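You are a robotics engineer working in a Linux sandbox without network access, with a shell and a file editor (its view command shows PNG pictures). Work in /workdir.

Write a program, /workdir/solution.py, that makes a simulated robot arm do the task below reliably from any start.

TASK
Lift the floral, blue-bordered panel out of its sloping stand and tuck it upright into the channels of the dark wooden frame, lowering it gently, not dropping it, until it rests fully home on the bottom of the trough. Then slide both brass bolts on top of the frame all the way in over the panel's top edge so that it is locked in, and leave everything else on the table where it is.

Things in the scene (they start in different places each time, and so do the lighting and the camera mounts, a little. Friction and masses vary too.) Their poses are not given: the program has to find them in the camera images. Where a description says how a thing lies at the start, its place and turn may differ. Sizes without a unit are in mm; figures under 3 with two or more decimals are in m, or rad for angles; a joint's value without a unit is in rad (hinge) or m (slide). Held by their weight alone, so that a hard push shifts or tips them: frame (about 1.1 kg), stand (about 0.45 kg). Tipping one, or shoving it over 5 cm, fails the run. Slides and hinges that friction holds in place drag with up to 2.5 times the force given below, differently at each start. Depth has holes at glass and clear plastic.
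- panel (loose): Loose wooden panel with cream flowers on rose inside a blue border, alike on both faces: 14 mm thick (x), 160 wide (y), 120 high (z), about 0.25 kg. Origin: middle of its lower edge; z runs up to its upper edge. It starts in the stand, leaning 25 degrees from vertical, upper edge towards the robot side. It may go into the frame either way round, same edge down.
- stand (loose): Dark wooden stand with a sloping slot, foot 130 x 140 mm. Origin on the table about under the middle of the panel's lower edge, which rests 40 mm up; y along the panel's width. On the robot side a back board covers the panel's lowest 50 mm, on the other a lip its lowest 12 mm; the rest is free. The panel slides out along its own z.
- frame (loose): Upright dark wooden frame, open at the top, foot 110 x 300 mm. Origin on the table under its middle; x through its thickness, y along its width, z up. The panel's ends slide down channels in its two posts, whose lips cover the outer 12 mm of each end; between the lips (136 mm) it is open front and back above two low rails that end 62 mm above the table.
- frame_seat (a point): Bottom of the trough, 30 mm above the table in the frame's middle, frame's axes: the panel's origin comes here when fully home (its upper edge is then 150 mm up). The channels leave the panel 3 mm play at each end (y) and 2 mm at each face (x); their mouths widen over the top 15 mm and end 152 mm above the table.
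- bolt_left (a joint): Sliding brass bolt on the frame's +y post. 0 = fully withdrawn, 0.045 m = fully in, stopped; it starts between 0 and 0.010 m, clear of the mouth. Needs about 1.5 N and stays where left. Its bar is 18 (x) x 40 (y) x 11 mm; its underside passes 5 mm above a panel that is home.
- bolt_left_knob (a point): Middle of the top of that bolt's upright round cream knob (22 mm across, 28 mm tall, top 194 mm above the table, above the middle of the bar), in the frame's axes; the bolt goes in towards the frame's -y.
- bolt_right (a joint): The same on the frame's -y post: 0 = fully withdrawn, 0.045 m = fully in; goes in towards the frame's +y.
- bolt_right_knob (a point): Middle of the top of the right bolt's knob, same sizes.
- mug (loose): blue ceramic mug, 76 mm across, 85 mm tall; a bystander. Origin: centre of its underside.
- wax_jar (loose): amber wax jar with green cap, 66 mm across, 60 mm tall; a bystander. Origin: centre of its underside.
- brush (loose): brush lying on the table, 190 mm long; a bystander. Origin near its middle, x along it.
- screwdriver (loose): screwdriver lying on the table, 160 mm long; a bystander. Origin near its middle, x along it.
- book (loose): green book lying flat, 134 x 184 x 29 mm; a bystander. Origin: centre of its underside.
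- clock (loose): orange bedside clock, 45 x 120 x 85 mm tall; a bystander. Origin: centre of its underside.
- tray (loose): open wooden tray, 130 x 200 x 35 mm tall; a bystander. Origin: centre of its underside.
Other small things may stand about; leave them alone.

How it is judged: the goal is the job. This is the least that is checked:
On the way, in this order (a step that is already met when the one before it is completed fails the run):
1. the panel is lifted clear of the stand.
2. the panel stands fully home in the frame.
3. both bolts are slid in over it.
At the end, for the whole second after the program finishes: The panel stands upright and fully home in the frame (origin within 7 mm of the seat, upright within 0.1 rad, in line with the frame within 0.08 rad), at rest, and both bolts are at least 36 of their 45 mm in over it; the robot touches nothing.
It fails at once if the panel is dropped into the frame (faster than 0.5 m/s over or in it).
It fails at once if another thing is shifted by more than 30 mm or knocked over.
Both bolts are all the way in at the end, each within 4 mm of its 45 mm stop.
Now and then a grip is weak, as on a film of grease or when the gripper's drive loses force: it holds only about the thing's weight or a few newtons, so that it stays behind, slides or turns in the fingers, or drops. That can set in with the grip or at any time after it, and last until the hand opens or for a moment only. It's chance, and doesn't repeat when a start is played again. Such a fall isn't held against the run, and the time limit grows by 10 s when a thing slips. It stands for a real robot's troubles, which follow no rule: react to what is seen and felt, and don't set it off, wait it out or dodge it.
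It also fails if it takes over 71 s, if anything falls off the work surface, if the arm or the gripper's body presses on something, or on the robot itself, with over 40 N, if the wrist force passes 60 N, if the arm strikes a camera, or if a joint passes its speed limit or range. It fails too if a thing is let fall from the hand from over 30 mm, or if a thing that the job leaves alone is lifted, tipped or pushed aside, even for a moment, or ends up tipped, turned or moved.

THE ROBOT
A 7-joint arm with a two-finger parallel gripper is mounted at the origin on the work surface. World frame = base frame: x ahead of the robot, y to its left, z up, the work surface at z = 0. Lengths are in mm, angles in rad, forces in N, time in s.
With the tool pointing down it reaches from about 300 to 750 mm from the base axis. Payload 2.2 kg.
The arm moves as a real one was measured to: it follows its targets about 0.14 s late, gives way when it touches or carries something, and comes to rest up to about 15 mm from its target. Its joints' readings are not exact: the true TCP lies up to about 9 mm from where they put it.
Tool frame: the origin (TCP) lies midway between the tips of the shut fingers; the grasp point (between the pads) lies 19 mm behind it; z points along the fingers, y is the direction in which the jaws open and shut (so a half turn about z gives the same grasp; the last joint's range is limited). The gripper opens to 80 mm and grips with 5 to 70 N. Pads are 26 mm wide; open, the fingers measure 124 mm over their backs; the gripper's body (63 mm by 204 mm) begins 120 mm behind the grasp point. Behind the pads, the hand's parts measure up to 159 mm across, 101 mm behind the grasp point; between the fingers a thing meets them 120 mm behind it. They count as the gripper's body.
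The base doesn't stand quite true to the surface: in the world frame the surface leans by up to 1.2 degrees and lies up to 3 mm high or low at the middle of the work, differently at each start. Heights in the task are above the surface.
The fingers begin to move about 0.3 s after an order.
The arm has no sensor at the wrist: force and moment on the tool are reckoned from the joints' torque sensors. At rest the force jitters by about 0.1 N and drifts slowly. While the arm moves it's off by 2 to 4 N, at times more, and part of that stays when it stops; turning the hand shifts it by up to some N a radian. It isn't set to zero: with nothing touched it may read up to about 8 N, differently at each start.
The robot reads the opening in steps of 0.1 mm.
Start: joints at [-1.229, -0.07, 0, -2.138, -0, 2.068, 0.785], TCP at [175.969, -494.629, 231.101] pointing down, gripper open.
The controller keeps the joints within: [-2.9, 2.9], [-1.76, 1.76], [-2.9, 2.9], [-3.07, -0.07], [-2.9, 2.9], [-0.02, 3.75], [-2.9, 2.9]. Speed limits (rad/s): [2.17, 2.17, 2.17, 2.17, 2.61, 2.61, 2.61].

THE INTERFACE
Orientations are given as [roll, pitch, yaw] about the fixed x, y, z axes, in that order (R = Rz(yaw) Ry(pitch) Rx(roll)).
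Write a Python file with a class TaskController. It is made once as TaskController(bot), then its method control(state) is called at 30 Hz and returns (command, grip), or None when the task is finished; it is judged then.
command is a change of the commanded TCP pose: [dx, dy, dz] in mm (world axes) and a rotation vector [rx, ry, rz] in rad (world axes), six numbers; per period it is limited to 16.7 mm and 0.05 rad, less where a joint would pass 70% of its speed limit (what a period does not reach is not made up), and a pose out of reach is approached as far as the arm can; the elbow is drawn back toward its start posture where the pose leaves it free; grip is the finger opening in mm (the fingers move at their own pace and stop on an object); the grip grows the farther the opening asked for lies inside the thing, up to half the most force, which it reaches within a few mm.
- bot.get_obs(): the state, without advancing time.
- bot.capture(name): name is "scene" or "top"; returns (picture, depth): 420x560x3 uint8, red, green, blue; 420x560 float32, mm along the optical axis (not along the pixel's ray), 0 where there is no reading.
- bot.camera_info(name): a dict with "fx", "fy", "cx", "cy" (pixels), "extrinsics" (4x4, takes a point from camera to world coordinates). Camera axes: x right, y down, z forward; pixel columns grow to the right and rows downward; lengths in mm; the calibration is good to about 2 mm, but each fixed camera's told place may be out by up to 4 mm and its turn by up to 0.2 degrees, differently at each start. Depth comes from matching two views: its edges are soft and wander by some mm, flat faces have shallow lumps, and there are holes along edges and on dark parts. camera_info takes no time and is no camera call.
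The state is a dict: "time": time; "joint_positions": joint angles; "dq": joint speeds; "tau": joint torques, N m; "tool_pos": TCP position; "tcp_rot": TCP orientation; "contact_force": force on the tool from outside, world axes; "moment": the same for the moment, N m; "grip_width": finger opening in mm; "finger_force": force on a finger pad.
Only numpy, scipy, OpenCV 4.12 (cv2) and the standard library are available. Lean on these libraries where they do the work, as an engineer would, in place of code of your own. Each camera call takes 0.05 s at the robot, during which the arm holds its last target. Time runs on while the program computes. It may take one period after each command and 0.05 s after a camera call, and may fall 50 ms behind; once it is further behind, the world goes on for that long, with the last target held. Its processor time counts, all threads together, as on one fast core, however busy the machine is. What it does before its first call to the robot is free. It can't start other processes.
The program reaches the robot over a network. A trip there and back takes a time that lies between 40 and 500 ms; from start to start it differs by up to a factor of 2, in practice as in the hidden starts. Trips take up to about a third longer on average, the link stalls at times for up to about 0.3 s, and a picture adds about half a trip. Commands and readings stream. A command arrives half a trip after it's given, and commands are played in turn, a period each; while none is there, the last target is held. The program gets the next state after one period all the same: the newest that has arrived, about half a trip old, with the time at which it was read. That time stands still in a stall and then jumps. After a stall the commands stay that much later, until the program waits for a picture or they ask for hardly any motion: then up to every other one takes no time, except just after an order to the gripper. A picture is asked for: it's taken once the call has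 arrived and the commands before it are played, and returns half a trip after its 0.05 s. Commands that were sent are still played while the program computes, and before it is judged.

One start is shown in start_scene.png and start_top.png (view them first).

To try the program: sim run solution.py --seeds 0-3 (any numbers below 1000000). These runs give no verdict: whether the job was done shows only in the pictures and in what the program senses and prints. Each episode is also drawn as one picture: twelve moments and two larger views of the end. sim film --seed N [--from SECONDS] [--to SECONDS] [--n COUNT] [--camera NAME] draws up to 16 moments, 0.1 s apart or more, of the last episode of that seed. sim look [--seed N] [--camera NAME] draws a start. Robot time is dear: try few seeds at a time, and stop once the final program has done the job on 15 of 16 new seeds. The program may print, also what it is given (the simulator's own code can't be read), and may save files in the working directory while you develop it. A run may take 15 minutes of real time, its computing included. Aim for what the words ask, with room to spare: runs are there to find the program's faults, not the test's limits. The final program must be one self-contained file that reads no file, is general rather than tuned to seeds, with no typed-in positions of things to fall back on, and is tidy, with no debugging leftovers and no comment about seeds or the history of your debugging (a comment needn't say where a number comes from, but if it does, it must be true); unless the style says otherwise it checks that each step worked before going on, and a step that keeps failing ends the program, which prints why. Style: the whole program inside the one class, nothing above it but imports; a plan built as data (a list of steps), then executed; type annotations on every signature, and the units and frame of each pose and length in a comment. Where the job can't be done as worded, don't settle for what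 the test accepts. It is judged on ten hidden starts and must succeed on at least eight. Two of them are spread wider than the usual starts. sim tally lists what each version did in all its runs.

View /workdir/start_scene.png

View /workdir/start_top.png

```bash
cd /workdir; ls -la; sim --help; sim run --help; sim look --help; sim film --help; nproc; python3 -c "import sys;print(sys.version)"; python3 -c "import matplotlib; print(matplotlib.__version__)"
```

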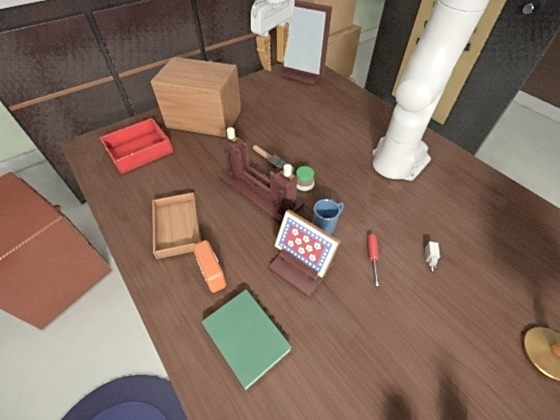

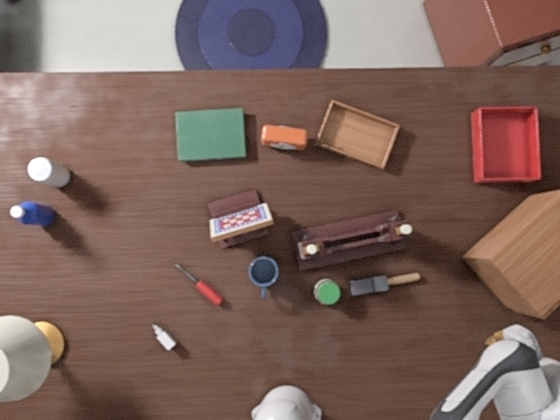

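```text
total 680
drwxr-xr-x  3 agent agent   4096 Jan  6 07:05 .
drwxr-xr-x 23 root  root    4096 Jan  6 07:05 ..
drwxr-xr-x  2 agent agent   4096 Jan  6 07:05 pics
-rw-r--r--  1 agent agent 354505 Jan  1  1970 start_scene.png
-rw-r--r--  1 agent agent 327454 Jan  1  1970 start_top.png
usage: sim [-h] {run,look,film,tally} ...

positional arguments:
  {run,look,film,tally}

options:
  -h, --help            show this help message and exit
usage: sim run [-h] [--seeds SEEDS] [--film] program

positional arguments:
  program

options:
  -h, --help     show this help message and exit
  --seeds SEEDS
  --film
usage: sim look [-h] [--seed SEED] [--camera CAMERA]

options:
  -h, --help       show this help message and exit
  --seed SEED
  --camera CAMERA
usage: sim film [-h] [--seed SEED] [--from START] [--to STOP] [--n N]
                [--camera CAMERA]

options:
  -h, --help       show this help message and exit
  --seed SEED
  --from START
  --to STOP
  --n N
  --camera CAMERA
4
3.13.15 (main, Aug  5 2026, 12:25:43) [GCC 15.3.0]
Traceback (most recent call last):
  File "<string>", line 1, in <module>
    import matplotlib; print(matplotlib.__version__)
    ^^^^^^^^^^^^^^^^^
ModuleNotFoundError: No module named 'matplotlib'
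```

```bash
cd /workdir; mkdir -p dev data; cat > dev/grab.py <<'E'
import numpy as np, pickle, time, os
class TaskController:
    def __init__(s, bot):
        s.bot=bot
        d={}
        st=bot.get_obs(); print(st)
        for n in ("top","scene"):
            d[n+"_info"]=bot.camera_info(n)
            d[n]=[]
            for i in range(3):
                d[n].append(bot.capture(n)); print(bot.get_obs()["time"])
        print(d["top_info"],d["scene_info"])
        k=len(os.listdir("/workdir/data"))
        pickle.dump(d,open("/workdir/data/g%d_%d.pkl"%(k,os.getpid()),"wb"))
    def control(s,st):
        print(st["time"])
        return None
E
time sim run dev/grab.py --seeds 0-1; ls data pics
```

```text
seed 0: ran (2.29 s)
  peaks (forces smoothed over 0.04 s; joint_speed as a share of its limit): {'wrist_N': 0.08, 'joint_speed': 0.0}
  printed:
    {'time': 0.0, 'joint_positions': array([-1.22900481e+00, -7.07441808e-02,  2.85922658e-05, -2.13832417e+00,
           -2.00492666e-07,  2.06785152e+00,  7.85009320e-01]), 'dq': array([-0.00271245, -0.00148968, -0.00209643,  0.00010374,  0.00129903,
            0.00385001,  0.00043559]), 'tau': array([ -1.13325141, -28.27399338,  -1.15194141,  23.6039946 ,
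             0.27259019,   2.68431348,   0.04401331]), 'tool_pos': array([ 175.96209267, -494.57361654,  231.27783811]), 'tcp_rot': array([ 3.14159046e+00, -2.71527407e-04, -1.22898551e+00]), 'contact_force': array([ 1.58864783,  0.99788654, -1.54033831]), 'moment': array([ 0.16034171, -0.19700586,  0.03762104]), 'finger_force': 0.0, 'grip_width': 80.497}
    0.125
    0.2667
    0.45
    0.6
    0.8083
    0.9583
    {'fx': 554.6663766375461, 'fy': 554.6663766375461, 'cx': 277.948131964099, 'cy': 211.4491680291227, 'extrinsics': array([[-5.93718368e-03, -9.97921587e-01,  6.41658431e-02,
             4.44776988e+02],
           [-9.99937398e-01,  6.53326636e-03,  9.08389123e-03,
            -1.01412526e+00],
           [-9.48422370e-03, -6.41078935e-02, -9.97897904e-01,
             1.53962741e+03],
           [ 0.00000000e+00,  0.00000000e+00,  0.00000000e+00,
             1.00000000e+00]])} {'fx': 309.1476457944866, 'fy': 309.1476457944866, 'cx': 280.6665321226037, 'cy': 209.24470755254242, 'extrinsics': array([[-8.00057475e-01,  4.93632938e-01, -3.40931897e-01,
             8.14254481e+02],
           [ 5.99773630e-01,  6.70840241e-01, -4.36170796e-01,
             4.00320873e+02],
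           [ 1.34025648e-02, -5.53443667e-01, -8.32778769e-01,
             8.39682227e+02],
           [ 0.00000000e+00,  0.00000000e+00,  0.00000000e+00,
             1.00000000e+00]])}
    0.9583
seed 1: ran (2.17 s)
  peaks (forces smoothed over 0.04 s; joint_speed as a share of its limit): {'wrist_N': 0.05, 'joint_speed': 0.0}
  printed:
    {'time': 0.0, 'joint_positions': array([-1.22899901e+00, -7.07399654e-02,  1.13913914e-06, -2.13832909e+00,
            1.46904533e-06,  2.06786546e+00,  7.84997442e-01]), 'dq': array([-0.00222812, -0.00022053,  0.00252432,  0.00233927,  0.00161413,
            0.00218462,  0.00100032]), 'tau': array([  1.10350135, -27.97179365,   1.12678882,  22.4247098 ,
             0.65857116,   2.20458824,  -0.04514321]), 'tool_pos': array([ 175.95258471, -494.57895524,  231.27456412]), 'tcp_rot': array([-3.14159144e+00, -2.76328349e-04, -1.22899602e+00]), 'contact_force': array([-0.41927989, -2.4168539 , -0.43673879]), 'moment': array([-0.02412947,  0.00539839, -0.04384283]), 'finger_force': 0.0, 'grip_width': 80.497}
    0.1083
    0.2583
    0.4167
    0.5583
    0.6917
    0.8333
    {'fx': 554.6663766375461, 'fy': 554.6663766375461, 'cx': 277.948131964099, 'cy': 211.4491680291227, 'extrinsics': array([[-2.02403436e-02, -9.98241940e-01,  5.57077911e-02,
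             4.55064117e+02],
           [-9.99795122e-01,  2.02205219e-02, -9.19508724e-04,
             2.76544101e+01],
           [-2.08548437e-04, -5.57149890e-02, -9.98446692e-01,
             1.56105112e+03],
           [ 0.00000000e+00,  0.00000000e+00,  0.00000000e+00,
             1.00000000e+00]])} {'fx': 309.1476457944866, 'fy': 309.1476457944866, 'cx': 280.6665321226037, 'cy': 209.24470755254242, 'extrinsics': array([[-7.70097534e-01,  5.17181436e-01, -3.73461043e-01,
             8.29020977e+02],
           [ 6.37707275e-01,  6.39456396e-01, -4.29447261e-01,
             3.88515069e+02],
           [ 1.67099013e-02, -5.68875100e-01, -8.22254157e-01,
             7.91003089e+02],
           [ 0.00000000e+00,  0.00000000e+00,  0.00000000e+00,
             1.00000000e+00]])}
    0.8333
2 run
data:
g0_872.pkl
g1_871.pkl

pics:

real	0m4.611s
user	0m0.031s
sys	0m0.000s
```

```bash
cd /workdir; rm data/*; sed -i 's#"/workdir/data/g%d_%d.pkl"%(k,os.getpid())#"/workdir/data/last.pkl"#' dev/grab.py; for s in $(seq 0 11); do sim run dev/grab.py --seeds $s | head -1; mv data/last.pkl data/s$s.pkl; done
cat > dev/mont.py <<'E'
import pickle,cv2,numpy as np
for n in ("top","scene"):
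    ims=[pickle.load(open(f"data/s{s}.pkl","rb"))[n][0][0][...,::-1] for s in range(12)]
    cv2.imwrite(f"pics/m_{n}.png",np.vstack([np.hstack(ims[i*3:i*3+3]) for i in range(4)]))
E
python3 dev/mont.py
```

View /workdir/pics/m_top.png

View /workdir/pics/m_scene.png

```text
seed 0: ran (2.29 s)
seed 1: ran (2.17 s)
seed 2: ran (2.5 s)
seed 3: ran (2.41 s)
seed 4: ran (2.17 s)
seed 5: ran (2.22 s)
seed 6: ran (2.3 s)
seed 7: ran (2.14 s)
seed 8: ran (2.43 s)
seed 9: ran (2.35 s)
seed 10: ran (2.09 s)
seed 11: ran (2.49 s)
```

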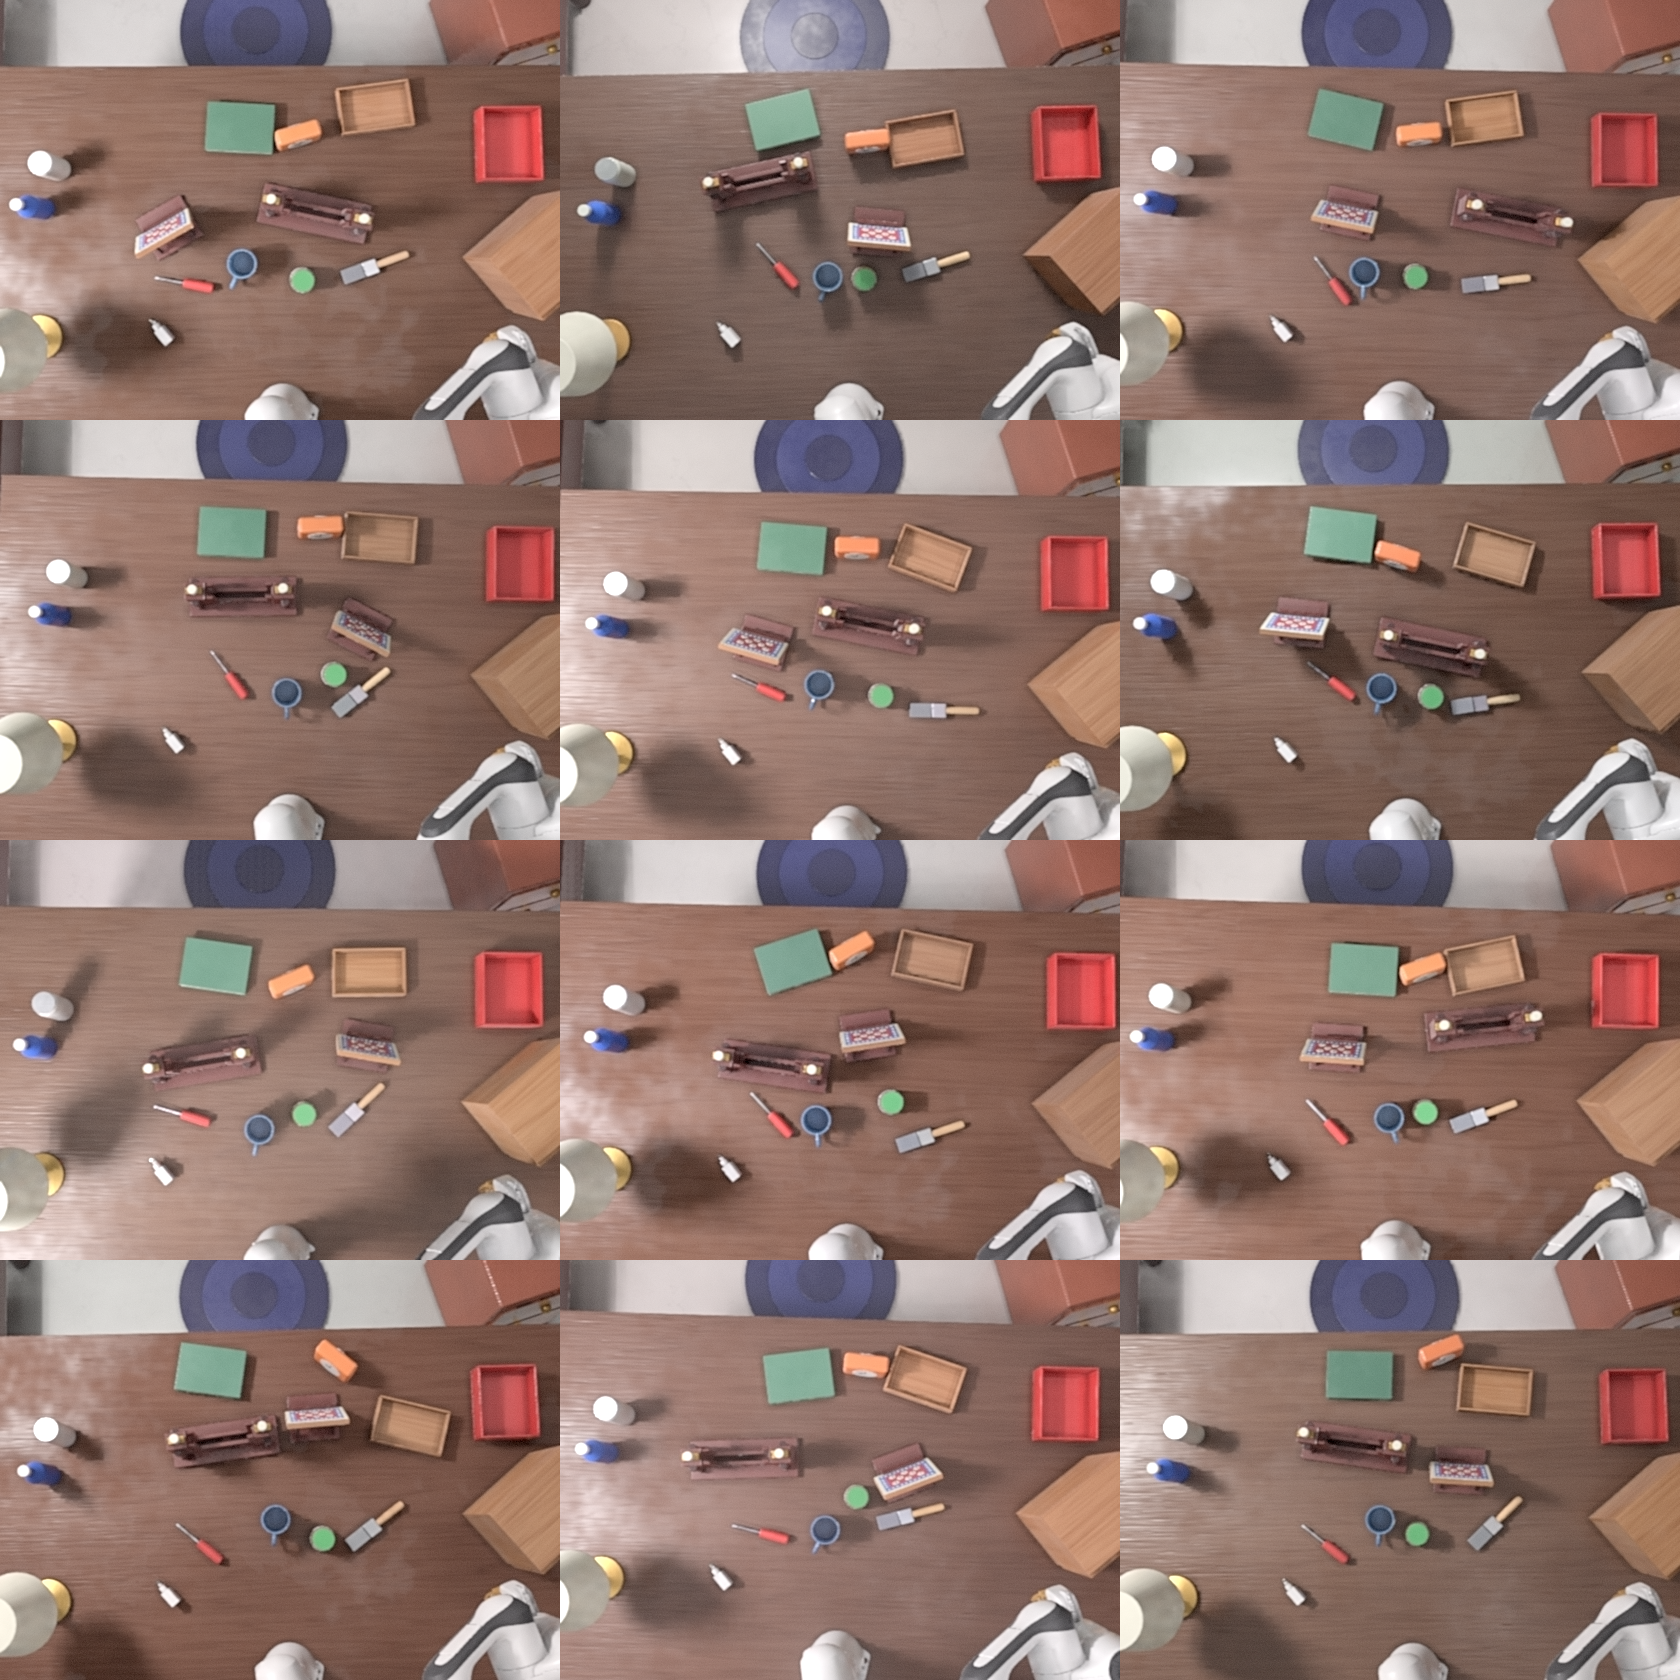

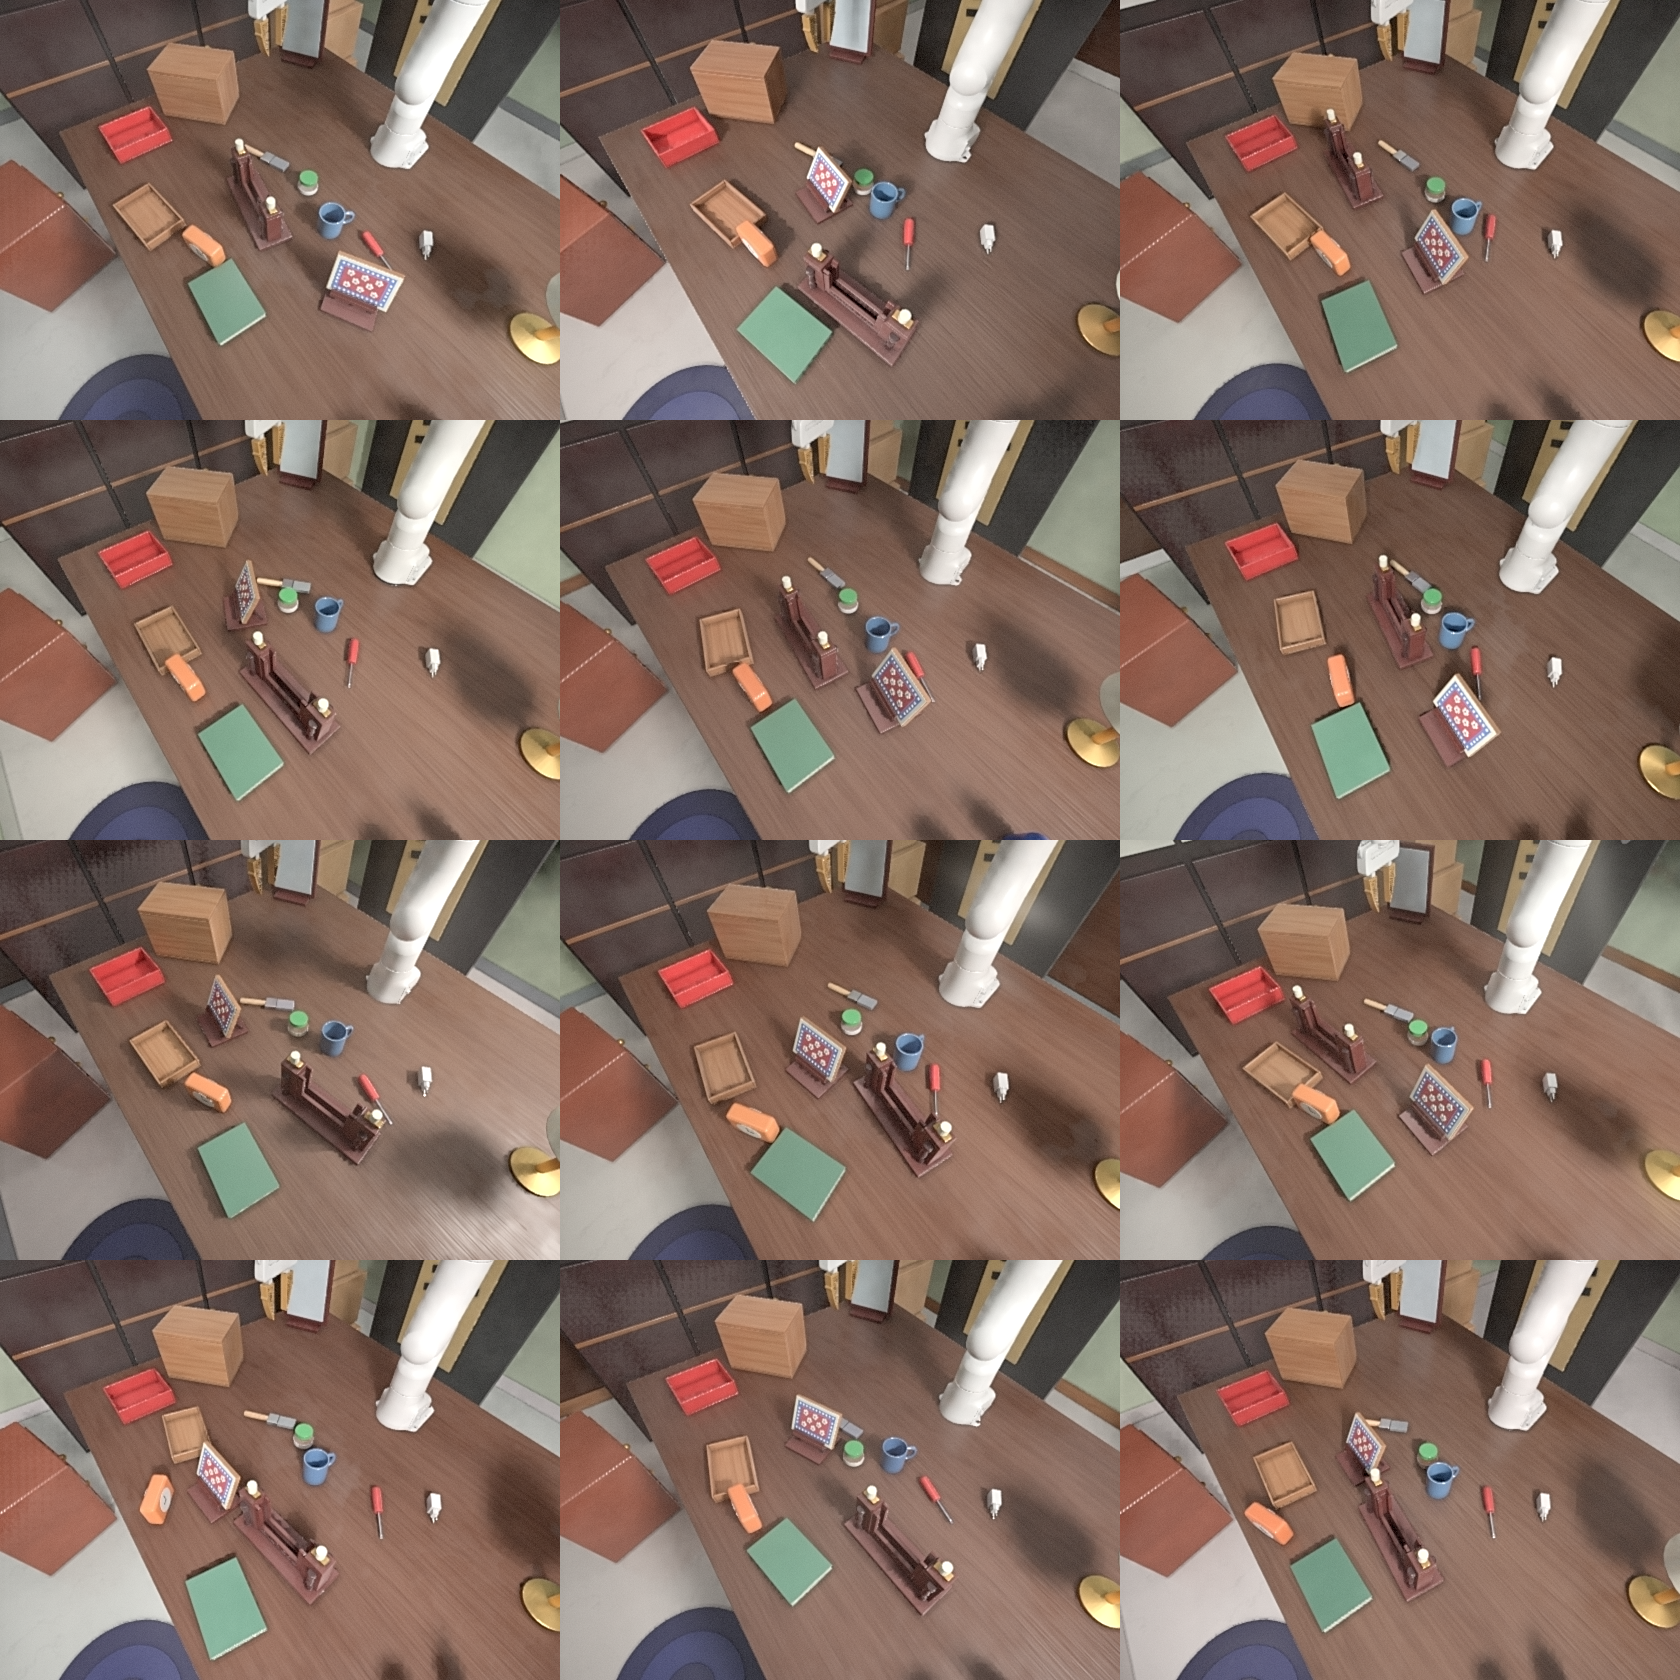

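```bash
cd /workdir; cat > dev/zoom.py <<'E'
import pickle,cv2,numpy as np,sys
def cloud(dep,info):
    v,u=np.mgrid[:420,:560]
    P=np.dstack([(u-info["cx"])/info["fx"]*dep,(v-info["cy"])/info["fy"]*dep,dep])
    E=info["extrinsics"]; return P@E[:3,:3].T+E[:3,3]
if __name__=="__main__":
  s=int(sys.argv[1]); d=pickle.load(open(f"data/s{s}.pkl","rb"))
  rows=[]
  for n,(x0,y0,x1,y1) in (("top",eval(sys.argv[2])),("scene",eval(sys.argv[3]))):
    im,dep=d[n][0]; W=cloud(dep,d[n+"_info"])
    h=cv2.applyColorMap(np.clip(W[...,2]/200*255,0,255).astype(np.uint8),cv2.COLORMAP_TURBO); h[dep==0]=0
    f=900/(x1-x0)
    r=[cv2.resize(a[y0:y1,x0:x1],None,fx=f,fy=f,interpolation=cv2.INTER_NEAREST) for a in (im[...,::-1],h)]
    rows.append(np.hstack(r))
    dd=np.array([x[1] for x in d[n]]); ok=(dd>0).all(0)
    print(n,"temporal std",np.median(dd.std(0)[ok]), np.mean([np.abs(d[n][0][0].astype(float)-d[n][1][0]).mean()]))
  cv2.imwrite("pics/z.png",np.vstack(rows))
E
python3 dev/zoom.py 1 "(130,140,370,270)" "(210,130,390,380)"
```

View /workdir/pics/z.png

```text
top temporal std 2.8476136 2.4569614512471656
scene temporal std 1.5454452 2.83828656462585
```

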